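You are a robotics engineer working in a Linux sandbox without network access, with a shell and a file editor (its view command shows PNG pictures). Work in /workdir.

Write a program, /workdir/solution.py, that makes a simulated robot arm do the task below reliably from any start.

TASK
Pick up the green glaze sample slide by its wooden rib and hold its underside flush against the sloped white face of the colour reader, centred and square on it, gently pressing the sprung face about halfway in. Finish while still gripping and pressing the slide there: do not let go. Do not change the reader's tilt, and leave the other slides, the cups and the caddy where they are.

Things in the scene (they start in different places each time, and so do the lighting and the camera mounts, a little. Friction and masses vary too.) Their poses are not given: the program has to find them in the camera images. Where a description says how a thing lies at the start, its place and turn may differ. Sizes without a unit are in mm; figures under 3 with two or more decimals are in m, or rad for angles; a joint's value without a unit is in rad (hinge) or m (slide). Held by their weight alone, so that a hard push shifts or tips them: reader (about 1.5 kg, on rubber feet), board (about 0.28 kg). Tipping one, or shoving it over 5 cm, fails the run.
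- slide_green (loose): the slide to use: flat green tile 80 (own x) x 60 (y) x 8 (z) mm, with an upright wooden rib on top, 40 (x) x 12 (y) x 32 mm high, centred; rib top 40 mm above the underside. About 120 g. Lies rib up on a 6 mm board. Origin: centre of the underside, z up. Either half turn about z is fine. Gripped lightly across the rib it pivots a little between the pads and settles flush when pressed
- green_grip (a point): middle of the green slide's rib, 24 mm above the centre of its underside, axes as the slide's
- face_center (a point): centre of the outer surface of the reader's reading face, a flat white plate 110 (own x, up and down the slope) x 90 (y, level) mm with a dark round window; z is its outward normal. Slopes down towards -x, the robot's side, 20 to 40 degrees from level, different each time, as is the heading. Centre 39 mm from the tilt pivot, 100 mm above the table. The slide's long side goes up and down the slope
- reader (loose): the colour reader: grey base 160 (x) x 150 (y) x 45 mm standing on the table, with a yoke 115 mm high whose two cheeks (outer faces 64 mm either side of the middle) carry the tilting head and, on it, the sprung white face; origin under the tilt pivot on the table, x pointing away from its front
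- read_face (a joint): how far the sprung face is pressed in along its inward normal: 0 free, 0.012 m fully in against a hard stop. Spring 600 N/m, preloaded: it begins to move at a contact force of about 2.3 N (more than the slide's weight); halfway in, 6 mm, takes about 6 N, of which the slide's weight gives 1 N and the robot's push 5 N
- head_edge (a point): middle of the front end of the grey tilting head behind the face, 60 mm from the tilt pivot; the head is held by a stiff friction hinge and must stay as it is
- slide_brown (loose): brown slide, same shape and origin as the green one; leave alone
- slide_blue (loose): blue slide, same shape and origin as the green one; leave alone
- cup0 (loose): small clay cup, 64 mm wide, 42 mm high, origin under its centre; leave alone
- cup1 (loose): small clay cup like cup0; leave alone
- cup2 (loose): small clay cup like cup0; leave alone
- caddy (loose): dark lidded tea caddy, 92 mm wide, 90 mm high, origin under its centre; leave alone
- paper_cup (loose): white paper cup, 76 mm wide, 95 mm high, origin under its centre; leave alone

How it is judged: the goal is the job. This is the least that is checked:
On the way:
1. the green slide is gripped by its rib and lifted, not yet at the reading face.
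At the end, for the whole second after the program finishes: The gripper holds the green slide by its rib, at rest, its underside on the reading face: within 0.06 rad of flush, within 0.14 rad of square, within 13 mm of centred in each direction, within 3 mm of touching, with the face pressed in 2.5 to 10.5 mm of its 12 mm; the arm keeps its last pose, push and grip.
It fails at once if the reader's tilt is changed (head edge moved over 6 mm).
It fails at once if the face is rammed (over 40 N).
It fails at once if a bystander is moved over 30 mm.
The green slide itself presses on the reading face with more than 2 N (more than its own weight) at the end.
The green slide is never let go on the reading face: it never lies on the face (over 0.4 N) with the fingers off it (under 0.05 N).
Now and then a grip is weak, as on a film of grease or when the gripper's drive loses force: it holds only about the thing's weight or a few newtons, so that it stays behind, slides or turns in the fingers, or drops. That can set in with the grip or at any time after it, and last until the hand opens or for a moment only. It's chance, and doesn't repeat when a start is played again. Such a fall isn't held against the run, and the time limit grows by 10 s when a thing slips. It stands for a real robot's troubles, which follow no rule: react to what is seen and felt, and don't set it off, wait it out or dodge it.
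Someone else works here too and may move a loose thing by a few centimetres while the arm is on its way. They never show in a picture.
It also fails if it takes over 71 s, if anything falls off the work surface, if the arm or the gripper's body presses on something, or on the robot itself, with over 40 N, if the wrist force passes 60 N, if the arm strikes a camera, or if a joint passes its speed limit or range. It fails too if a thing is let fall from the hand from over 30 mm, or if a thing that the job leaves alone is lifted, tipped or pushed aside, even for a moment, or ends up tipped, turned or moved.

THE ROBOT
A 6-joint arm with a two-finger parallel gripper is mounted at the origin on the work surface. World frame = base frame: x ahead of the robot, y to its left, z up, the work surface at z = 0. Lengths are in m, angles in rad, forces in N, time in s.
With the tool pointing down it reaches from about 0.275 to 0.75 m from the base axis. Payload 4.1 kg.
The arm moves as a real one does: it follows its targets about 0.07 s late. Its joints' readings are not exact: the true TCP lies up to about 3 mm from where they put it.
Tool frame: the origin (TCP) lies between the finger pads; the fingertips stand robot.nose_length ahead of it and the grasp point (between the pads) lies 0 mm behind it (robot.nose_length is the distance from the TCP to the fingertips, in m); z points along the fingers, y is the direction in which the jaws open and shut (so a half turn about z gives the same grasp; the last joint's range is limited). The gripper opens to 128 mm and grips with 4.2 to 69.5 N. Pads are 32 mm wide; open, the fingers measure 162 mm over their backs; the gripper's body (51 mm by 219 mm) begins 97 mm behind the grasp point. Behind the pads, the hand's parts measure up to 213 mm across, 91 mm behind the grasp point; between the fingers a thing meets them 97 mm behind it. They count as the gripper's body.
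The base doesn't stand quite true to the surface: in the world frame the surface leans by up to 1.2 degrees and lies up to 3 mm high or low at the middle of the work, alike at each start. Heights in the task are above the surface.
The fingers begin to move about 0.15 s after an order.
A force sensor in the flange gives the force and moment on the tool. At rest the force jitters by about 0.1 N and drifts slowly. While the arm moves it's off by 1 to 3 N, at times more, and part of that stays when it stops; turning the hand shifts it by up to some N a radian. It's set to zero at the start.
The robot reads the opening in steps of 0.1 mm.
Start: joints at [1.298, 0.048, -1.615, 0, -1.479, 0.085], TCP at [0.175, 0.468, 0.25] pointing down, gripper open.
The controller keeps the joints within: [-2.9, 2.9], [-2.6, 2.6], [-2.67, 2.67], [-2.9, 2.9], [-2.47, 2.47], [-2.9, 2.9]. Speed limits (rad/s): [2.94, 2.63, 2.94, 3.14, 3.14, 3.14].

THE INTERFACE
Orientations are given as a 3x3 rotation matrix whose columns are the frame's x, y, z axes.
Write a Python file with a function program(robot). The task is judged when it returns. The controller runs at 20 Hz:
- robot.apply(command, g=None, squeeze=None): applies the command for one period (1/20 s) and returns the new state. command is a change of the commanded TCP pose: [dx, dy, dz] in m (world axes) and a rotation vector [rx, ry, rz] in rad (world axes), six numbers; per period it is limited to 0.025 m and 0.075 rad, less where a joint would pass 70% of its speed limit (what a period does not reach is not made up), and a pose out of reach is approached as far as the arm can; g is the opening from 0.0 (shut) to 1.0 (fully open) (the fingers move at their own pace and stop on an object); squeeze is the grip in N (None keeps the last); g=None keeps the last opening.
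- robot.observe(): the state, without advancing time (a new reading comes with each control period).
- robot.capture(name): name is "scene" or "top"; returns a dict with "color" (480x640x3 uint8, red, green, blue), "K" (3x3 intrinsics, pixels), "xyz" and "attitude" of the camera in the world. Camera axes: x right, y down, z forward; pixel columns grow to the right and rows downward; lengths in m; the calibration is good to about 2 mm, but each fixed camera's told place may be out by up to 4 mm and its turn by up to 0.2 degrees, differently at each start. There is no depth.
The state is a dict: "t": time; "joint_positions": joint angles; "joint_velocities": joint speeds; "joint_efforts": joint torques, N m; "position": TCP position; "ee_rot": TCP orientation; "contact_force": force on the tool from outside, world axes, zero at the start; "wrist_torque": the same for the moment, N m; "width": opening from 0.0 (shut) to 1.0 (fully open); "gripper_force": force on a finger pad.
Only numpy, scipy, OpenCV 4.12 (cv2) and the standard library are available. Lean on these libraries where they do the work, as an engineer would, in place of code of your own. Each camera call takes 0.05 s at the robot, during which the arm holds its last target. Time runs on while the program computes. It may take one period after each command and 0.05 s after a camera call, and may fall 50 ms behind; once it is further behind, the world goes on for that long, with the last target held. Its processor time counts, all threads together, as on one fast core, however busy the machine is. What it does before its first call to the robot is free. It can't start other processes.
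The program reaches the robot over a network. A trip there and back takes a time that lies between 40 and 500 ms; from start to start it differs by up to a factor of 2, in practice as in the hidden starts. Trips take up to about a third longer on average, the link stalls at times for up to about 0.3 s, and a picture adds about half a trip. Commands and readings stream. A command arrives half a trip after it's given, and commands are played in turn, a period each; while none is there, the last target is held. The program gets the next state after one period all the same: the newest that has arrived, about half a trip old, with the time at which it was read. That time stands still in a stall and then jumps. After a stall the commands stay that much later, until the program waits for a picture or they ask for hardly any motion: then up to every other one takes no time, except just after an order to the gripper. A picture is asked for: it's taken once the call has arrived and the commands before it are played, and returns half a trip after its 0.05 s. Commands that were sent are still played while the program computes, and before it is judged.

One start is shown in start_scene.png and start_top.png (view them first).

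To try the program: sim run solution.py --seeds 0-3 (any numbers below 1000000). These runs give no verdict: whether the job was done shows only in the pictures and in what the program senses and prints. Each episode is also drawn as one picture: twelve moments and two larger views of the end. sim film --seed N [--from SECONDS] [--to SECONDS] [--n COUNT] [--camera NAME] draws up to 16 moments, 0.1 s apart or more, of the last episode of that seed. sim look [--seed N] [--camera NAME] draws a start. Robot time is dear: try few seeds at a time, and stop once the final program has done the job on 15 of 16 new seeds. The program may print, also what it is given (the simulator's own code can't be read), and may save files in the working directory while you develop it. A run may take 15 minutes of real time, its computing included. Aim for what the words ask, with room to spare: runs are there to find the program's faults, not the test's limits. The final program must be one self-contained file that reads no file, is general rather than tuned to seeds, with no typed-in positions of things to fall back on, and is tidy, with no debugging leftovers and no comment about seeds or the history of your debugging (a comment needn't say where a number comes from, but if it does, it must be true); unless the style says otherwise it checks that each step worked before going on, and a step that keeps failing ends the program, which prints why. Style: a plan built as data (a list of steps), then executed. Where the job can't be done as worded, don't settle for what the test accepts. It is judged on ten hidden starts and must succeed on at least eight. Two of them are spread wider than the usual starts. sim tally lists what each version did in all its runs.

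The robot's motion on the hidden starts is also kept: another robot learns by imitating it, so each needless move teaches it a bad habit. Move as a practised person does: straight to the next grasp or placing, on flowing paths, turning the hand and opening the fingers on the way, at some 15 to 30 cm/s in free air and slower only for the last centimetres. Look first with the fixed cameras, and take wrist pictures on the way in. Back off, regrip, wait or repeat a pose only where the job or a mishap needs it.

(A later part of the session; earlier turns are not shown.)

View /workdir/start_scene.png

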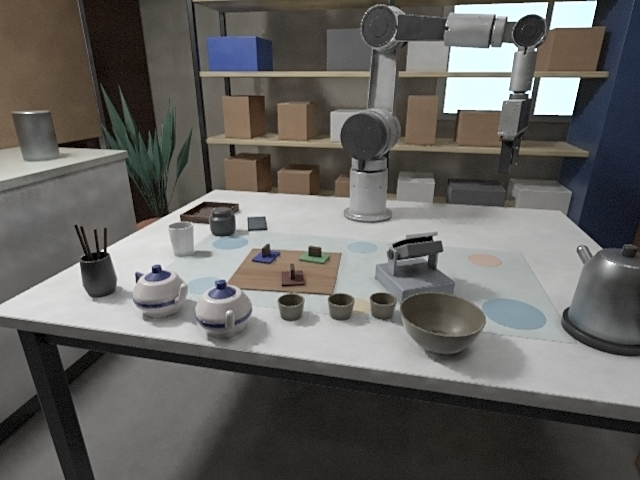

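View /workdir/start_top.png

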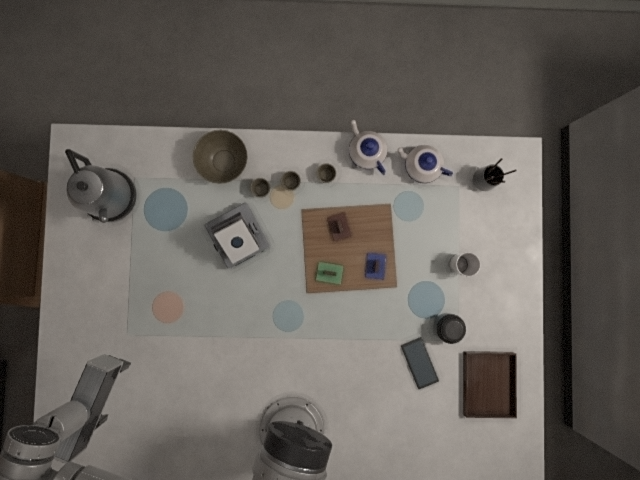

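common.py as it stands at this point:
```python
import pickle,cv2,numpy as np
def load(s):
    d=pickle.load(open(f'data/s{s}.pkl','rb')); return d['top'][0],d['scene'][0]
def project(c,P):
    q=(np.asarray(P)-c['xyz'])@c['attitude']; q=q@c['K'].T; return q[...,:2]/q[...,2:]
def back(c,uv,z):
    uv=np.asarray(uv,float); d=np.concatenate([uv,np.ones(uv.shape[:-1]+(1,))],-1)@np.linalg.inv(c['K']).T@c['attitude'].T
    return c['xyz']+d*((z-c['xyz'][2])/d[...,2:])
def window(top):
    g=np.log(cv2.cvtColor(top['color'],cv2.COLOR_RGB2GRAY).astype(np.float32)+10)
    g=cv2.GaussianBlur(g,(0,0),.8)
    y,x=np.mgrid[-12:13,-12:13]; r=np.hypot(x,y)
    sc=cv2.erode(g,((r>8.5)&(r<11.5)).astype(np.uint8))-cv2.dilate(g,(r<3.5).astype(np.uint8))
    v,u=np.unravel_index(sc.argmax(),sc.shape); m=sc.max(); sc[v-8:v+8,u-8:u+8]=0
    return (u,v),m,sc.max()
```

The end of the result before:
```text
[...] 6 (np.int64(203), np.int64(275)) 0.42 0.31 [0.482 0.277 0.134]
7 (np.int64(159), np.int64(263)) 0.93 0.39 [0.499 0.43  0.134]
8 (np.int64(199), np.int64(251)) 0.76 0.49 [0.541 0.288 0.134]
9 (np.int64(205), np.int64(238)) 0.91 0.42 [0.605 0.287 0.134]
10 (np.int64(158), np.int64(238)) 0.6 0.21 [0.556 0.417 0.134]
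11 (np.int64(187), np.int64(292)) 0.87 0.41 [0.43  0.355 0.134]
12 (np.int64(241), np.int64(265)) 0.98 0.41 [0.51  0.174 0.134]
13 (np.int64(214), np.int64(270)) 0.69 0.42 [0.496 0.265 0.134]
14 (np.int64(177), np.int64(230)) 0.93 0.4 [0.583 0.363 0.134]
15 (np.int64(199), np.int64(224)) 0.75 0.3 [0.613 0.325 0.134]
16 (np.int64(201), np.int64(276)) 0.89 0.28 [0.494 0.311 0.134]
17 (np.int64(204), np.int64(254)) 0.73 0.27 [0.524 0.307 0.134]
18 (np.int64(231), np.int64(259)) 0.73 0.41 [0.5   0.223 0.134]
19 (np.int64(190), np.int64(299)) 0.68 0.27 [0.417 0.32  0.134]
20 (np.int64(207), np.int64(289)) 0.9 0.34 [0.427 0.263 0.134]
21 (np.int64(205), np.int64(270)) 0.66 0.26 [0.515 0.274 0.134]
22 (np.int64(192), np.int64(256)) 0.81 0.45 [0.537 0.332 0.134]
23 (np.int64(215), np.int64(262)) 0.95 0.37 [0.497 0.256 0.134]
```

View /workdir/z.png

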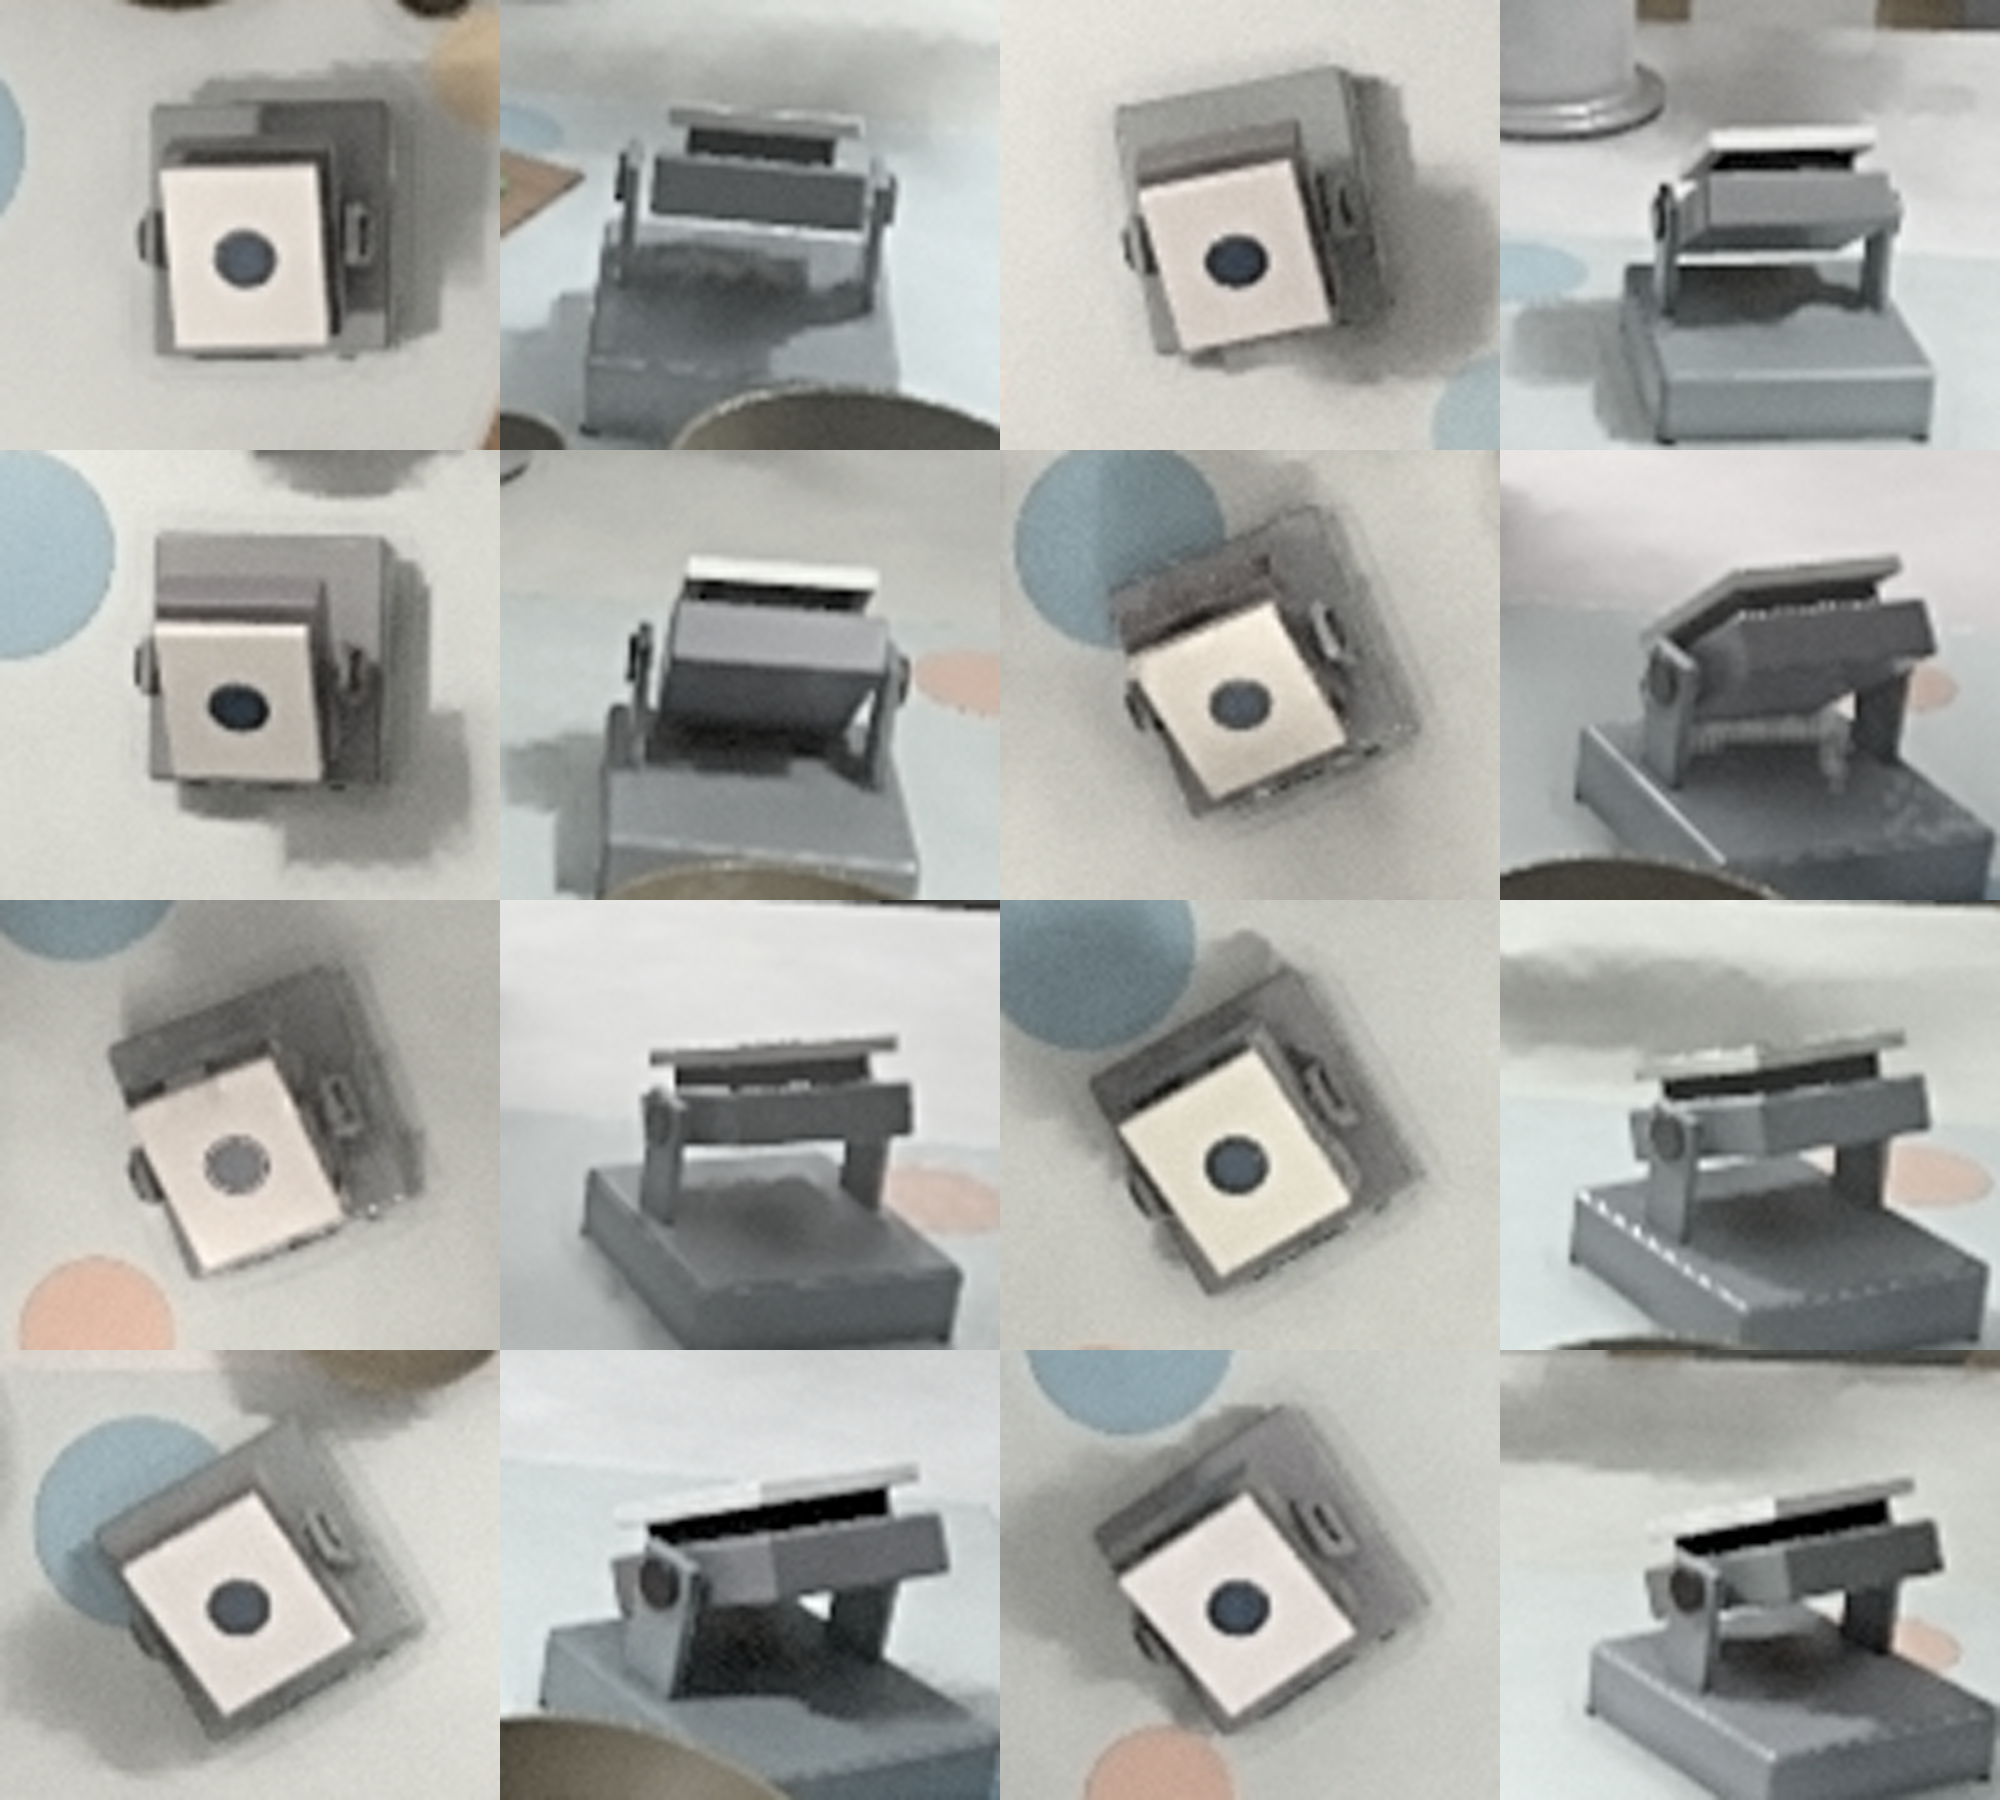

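```bash
cd /workdir; cat > fit1.py <<'E'
from common import *
from scipy.spatial.transform import Rotation as Rot
from scipy.ndimage import map_coordinates
from scipy.optimize import least_squares
def frames(p):
    Rb=Rot.from_euler('z',p[2]).as_matrix(); Rh=Rb@Rot.from_euler('y',-p[3]).as_matrix()
    o=np.array([p[0],p[1],0]); return o,Rb,o+[0,0,.1],Rh
def rect(a,b,n=16):
    s=np.linspace(-.85,.85,n);P=[];N=[]
    for sg in(-1,1):
        P+=[np.c_[sg*a+0*s,b*s,0*s],np.c_[a*s,sg*b+0*s,0*s]];N+=[np.tile([sg,0,0],(n,1)),np.tile([0,sg,0],(n,1))]
    return np.vstack(P),np.vstack(N).astype(float)
FP,FN=rect(.055,.045)
def face_uv(t,p):
    o,Rb,pv,Rh=frames(p); P=pv+(FP+[0,0,.039])@Rh.T
    uv=project(t,P); tg=project(t,P+1e-3*np.cross([0,0,1],FN)@Rh.T)-uv; n=np.c_[-tg[:,1],tg[:,0]]; n/=np.linalg.norm(n,axis=1)[:,None]
    return uv,n
def samp(g,uv,o=1): return map_coordinates(g,[uv[...,1],uv[...,0]],order=o)
def fit_top(t,gam=1):
    g=(t['color'].mean(2)/255)**gam
    uv,_,_=window(t); C=back(t,uv,.134);best=None
    for yaw in np.radians(np.arange(-60,80,4)):
        for tl in np.radians([21,27,33,39]):
            p=[C[0]+.039*np.sin(tl)*np.cos(yaw),C[1]+.039*np.sin(tl)*np.sin(yaw),yaw,tl]
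            u,n=face_uv(t,p); sc=np.mean(samp(g,u-1.5*n)-samp(g,u+1.5*n))
            if best is None or sc>best[0]: best=sc,p
    p=np.r_[best[1],0]
    for rng in(2.5,1.5,1.2):
        u,n=face_uv(t,p); d=np.arange(-rng,rng+.01,.05)
        q=u[:,None]+d[None,:,None]*n[:,None]
        gr=samp(g,q-.6*n[:,None],3)-samp(g,q+.6*n[:,None],3)
        e=u+d[gr.argmax(1)][:,None]*n
        r=least_squares(lambda p:((face_uv(t,p)[0]-e)*n).sum(1)+p[4],p,loss='soft_l1',f_scale=.2,x_scale=[.003,.003,.05,.1,1]);p=r.x
    return p,np.std(r.fun)
if __name__=='__main__':
    out={};T=[];S=[]
    for s in range(24):
        t,c=load(s); p,sd=fit_top(t); p2,_=fit_top(t,2.2); out[s]=p
        print(s,p[:2].round(4),np.degrees(p[2:4]).round(1),p[4].round(2),sd.round(2),'lin',np.degrees(p2[3]).round(1),p2[4].round(2))
        o,Rb,pv,Rh=frames(p)
        boxes=[(o,Rb,[0,0,.024],[.08,.075,.021]),(pv,Rh,[0,0,0],[.06,.052,.015]),(pv,Rh,[0,0,.036],[.055,.045,.003])]
        for cam,L in((t,T),(c,S)):
            u,v=project(cam,pv-[0,0,.015]).astype(int)
            im=cam['color'][v-45:v+45,u-50:u+50]; im=np.clip(im*(230/np.percentile(im,99)),0,255).astype(np.uint8)
            im=cv2.resize(im,None,fx=5,fy=5,interpolation=cv2.INTER_CUBIC)
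            for O,R,cc,h in boxes:
                sg=np.array([[i,j,k] for i in(-1,1) for j in(-1,1) for k in(-1,1)])
                q=(project(cam,O+(cc+sg*h)@R.T)-[u-50,v-45]+.5)*5-.5
                for i in range(8):
                    for j in range(i):
                        if (sg[i]!=sg[j]).sum()==1: cv2.line(im,tuple(q[i].round().astype(int)),tuple(q[j].round().astype(int)),(255,0,0),1)
            L.append(im)
    pickle.dump(out,open('top_fit.pkl','wb'))
    ids=[0,2,3,4,6,8,15,16]
    cv2.imwrite('z.png',np.vstack([np.hstack([T[a],S[a],T[b],S[b]]) for a,b in zip(ids[::2],ids[1::2])])[...,::-1])
E
python3 fit1.py
```

View /workdir/z.png

```text
0 [0.6194 0.1883] [ 1.3 22.3] 0.13 0.12 lin 22.6 -0.05
1 [0.5937 0.3442] [10.2 29.3] 0.12 0.18 lin 29.6 -0.09
2 [0.486  0.1849] [12.7 27. ] 0.12 0.13 lin 26.9 -0.06
3 [0.6036 0.2377] [ 0.7 35.8] 0.1 0.23 lin 35.9 -0.08
4 [0.5902 0.3133] [24.1 37.6] 0.05 0.35 lin 38.2 -0.18
5 [0.6468 0.1867] [19.2 25. ] 0.12 0.12 lin 24.8 -0.07
6 [0.4951 0.2815] [21.8 19.1] -0.13 0.28 lin 20.1 -0.28
7 [0.5223 0.4281] [ 6.4 29.1] 0.07 0.43 lin 29.1 -0.08
8 [0.5526 0.2954] [31.6 22.4] 0.1 0.11 lin 23.3 -0.06
9 [0.63   0.2932] [10.4 34.4] 0.09 0.2 lin 34.5 -0.12
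10 [0.5701 0.4269] [29.6 26.7] 0.05 0.08 lin 26.0 -0.15
11 [0.4538 0.3546] [ 7.8 30.8] 0.17 0.3 lin 32.0 0.03
12 [0.5327 0.1831] [23.9 35.3] 0.14 0.16 lin 37.2 -0.04
13 [0.5185 0.2785] [27.7 34.9] 0.01 0.18 lin 35.0 -0.15
14 [0.6033 0.3717] [31.4 28.9] 0.22 0.09 lin 29.2 0.05
15 [0.6302 0.3334] [31.8 28.4] 0.2 0.09 lin 28.7 0.04
16 [0.5113 0.3188] [33.  25.4] 0.18 0.11 lin 25.8 -0.03
17 [0.5443 0.3076] [ 6. 29.] 0.03 0.17 lin 28.9 -0.13
18 [0.5222 0.2228] [ 4.9 31.7] -0.01 0.25 lin 32.6 -0.14
19 [0.4341 0.3197] [ 2.5 22. ] 0.12 0.2 lin 21.9 0.01
20 [0.4494 0.2681] [17.  31.8] 0.11 0.32 lin 32.9 -0.03
21 [0.5348 0.2779] [15.7 29.2] 0.08 0.17 lin 29.3 -0.07
22 [0.5505 0.3319] [ 6.9 16.2] -0.06 0.32 lin 15.9 -0.24
23 [0.5206 0.2556] [ 1.1 31. ] 0.2 0.12 lin 30.7 0.11
```

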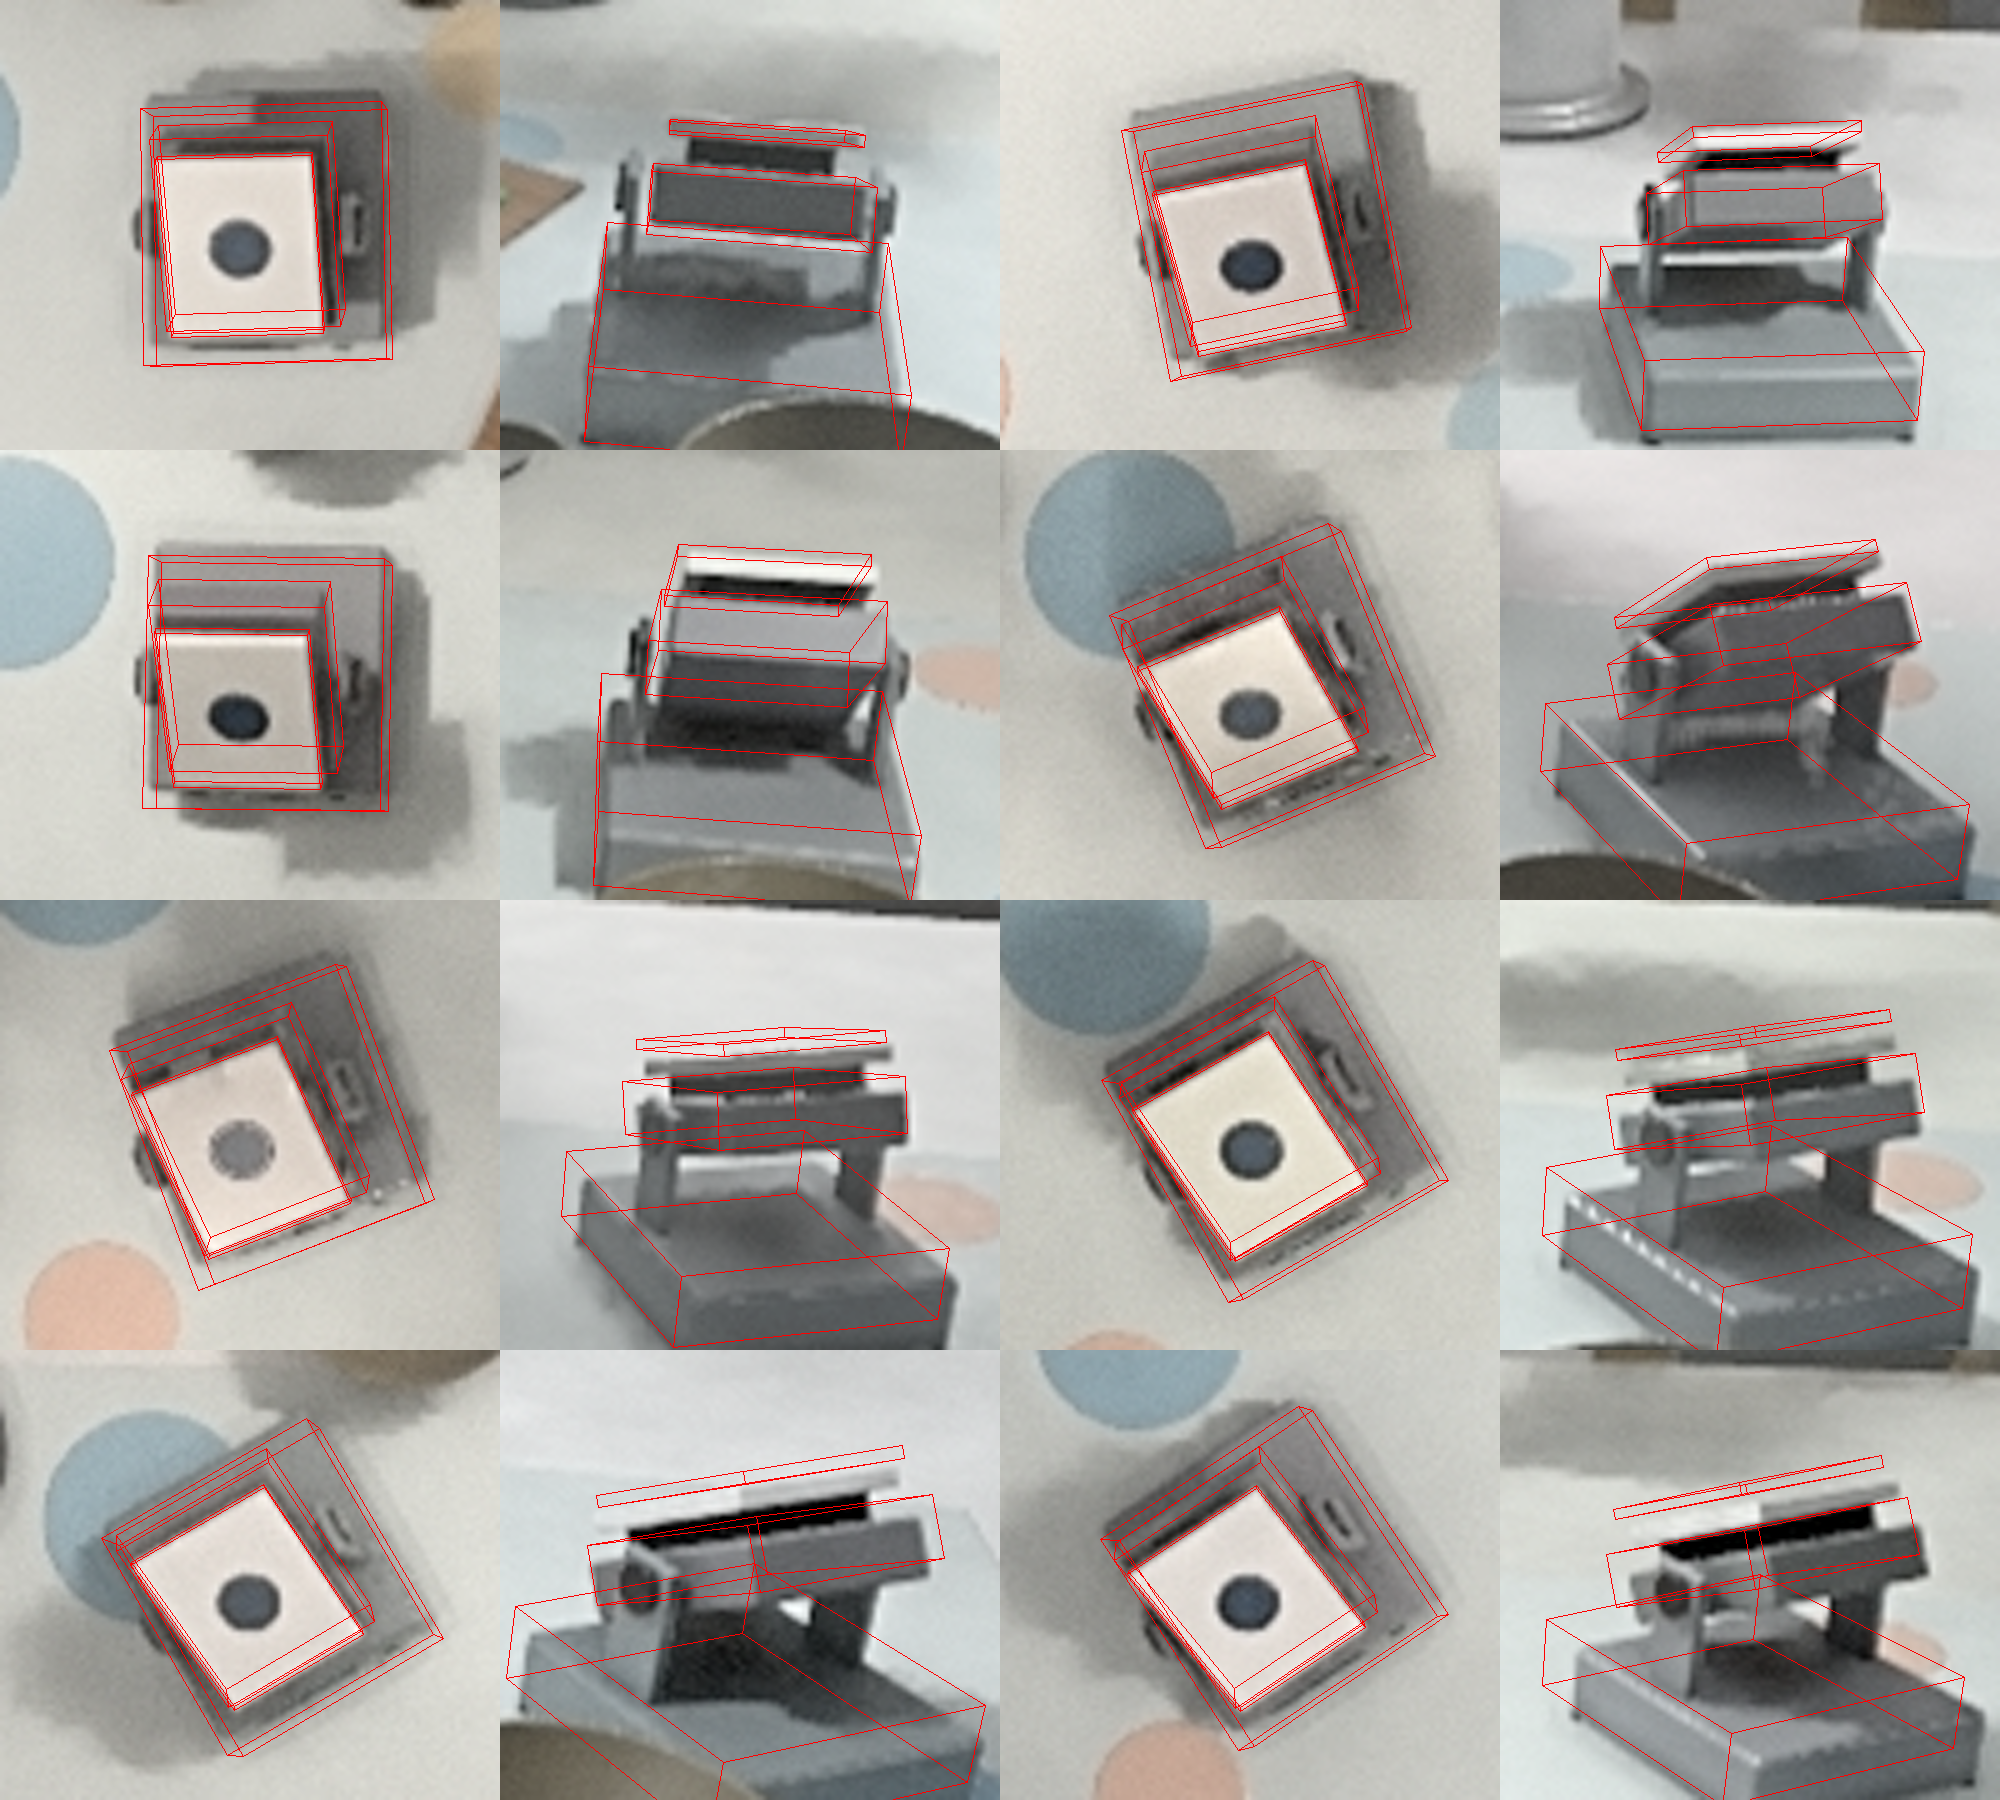

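```bash
cd /workdir; cat > cal.py <<'E'
from fit1 import *
# mat dots, triangulated in every start
t,c=load(0)
px=np.array([[169,212],[174,309],[412,202],[432,295],[293,315]],float)
W=back(t,px,0); rad=[.068,.05,.048,.06,.048]
def circ(cam,P,r):
    lab=cv2.cvtColor(cam['color'].astype(np.float32)/255,cv2.COLOR_RGB2Lab)
    a=np.linspace(0,2*np.pi,60,endpoint=False); U=np.c_[np.cos(a),np.sin(a),0*a]; p=np.r_[P[:2],r]
    f=lambda p:project(cam,np.r_[p[:2],0]+p[2]*U)
    for rng in(6,3,2):
        u=f(p); tg=np.roll(u,-1,0)-np.roll(u,1,0); n=np.c_[-tg[:,1],tg[:,0]]; n/=np.linalg.norm(n,axis=1)[:,None]
        d=np.arange(-rng,rng,.1); q=u[:,None]+d[None,:,None]*n[:,None]
        gr=sum(w*(samp(lab[...,k],q-n[:,None])-samp(lab[...,k],q+n[:,None]))**2 for k,w in enumerate((.3,1,1)))
        e=u+d[gr.argmax(1)][:,None]*n
        R=least_squares(lambda p:((f(p)-e)*n).sum(1),p,loss='cauchy',f_scale=.5,x_scale=.003);p=R.x
    return project(cam,np.r_[p[:2],0]),p[2],np.mean(abs(R.fun)<.6)
def tri(cs,us):
    A=0;b=0
    for cam,u in zip(cs,us):
        d=back(cam,u,0)-cam['xyz'];d/=np.linalg.norm(d);M=np.eye(3)-np.outer(d,d);A=A+M;b=b+M@cam['xyz']
    return np.linalg.solve(A,b)
np.set_printoptions(precision=4,suppress=True)
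M=[]
for P,r in zip(W,rad):
    L=[]
    for s in range(24):
        t,c=load(s); a=circ(t,P,r); b=circ(c,P,r)
        if min(a[2],b[2])>.7:
            X=tri((t,c),(a[0],b[0])); L.append(np.r_[X,a[1],b[1],back(t,a[0],X[2])[1],back(c,b[0],X[2])[1]])
    L=np.array(L); print(len(L),L.mean(0),L.std(0)); M.append(L.mean(0))
M=np.array(M); A=np.c_[np.ones(5),M[:,0]-.5,M[:,1]]; k=np.linalg.lstsq(A,M[:,2],rcond=None)[0]; print(k,A@k-M[:,2])
t,c=load(0)
cv2.imwrite('z.png',cv2.resize(np.hstack([t['color'],c['color']]),None,fx=1.5,fy=1.5)[...,::-1])
E
python3 cal.py
```

View /workdir/z.png

```text
19 [ 0.6811  0.4203 -0.0085  0.0697  0.0685  0.4204  0.4202] [0.003  0.0017 0.004  0.0003 0.0005 0.0029 0.0018]
7 [ 0.3724  0.4008 -0.0096  0.05    0.0487  0.401   0.4006] [0.0021 0.0024 0.005  0.0006 0.0008 0.0029 0.0025]
0 nan nan
20 [ 0.4097 -0.4197  0.0018  0.0603  0.0597 -0.4205 -0.4188] [0.0028 0.0026 0.0034 0.0003 0.0005 0.0033 0.0032]
19 [ 0.3505  0.0208 -0.005   0.0502  0.0496  0.0206  0.021 ] [0.0028 0.0019 0.003  0.0001 0.0004 0.0028 0.0022]
/workdir/cal.py:30: RuntimeWarning: Mean of empty slice.
  L=np.array(L); print(len(L),L.mean(0),L.std(0)); M.append(L.mean(0))
numpy/_core/_methods.py:144: RuntimeWarning: invalid value encountered in scalar divide
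  ret = ret.dtype.type(ret / rcount)
numpy/_core/_methods.py:222: RuntimeWarning: Degrees of freedom <= 0 for slice
  ret = _var(a, axis=axis, dtype=dtype, out=out, ddof=ddof,
numpy/_core/_methods.py:180: RuntimeWarning: invalid value encountered in divide
  arrmean = um.true_divide(arrmean, div, out=arrmean,
numpy/_core/_methods.py:214: RuntimeWarning: invalid value encountered in scalar divide
  ret = ret.dtype.type(ret / rcount)
Traceback (most recent call last):
  File "/workdir/cal.py", line 31, in <module>
    M=np.array(M); A=np.c_[np.ones(5),M[:,0]-.5,M[:,1]]; k=np.linalg.lstsq(A,M[:,2],rcond=None)[0]; print(k,A@k-M[:,2])
ValueError: setting an array element with a sequence. The requested array has an inhomogeneous shape after 1 dimensions. The detected shape was (5,) + inhomogeneous part.
```

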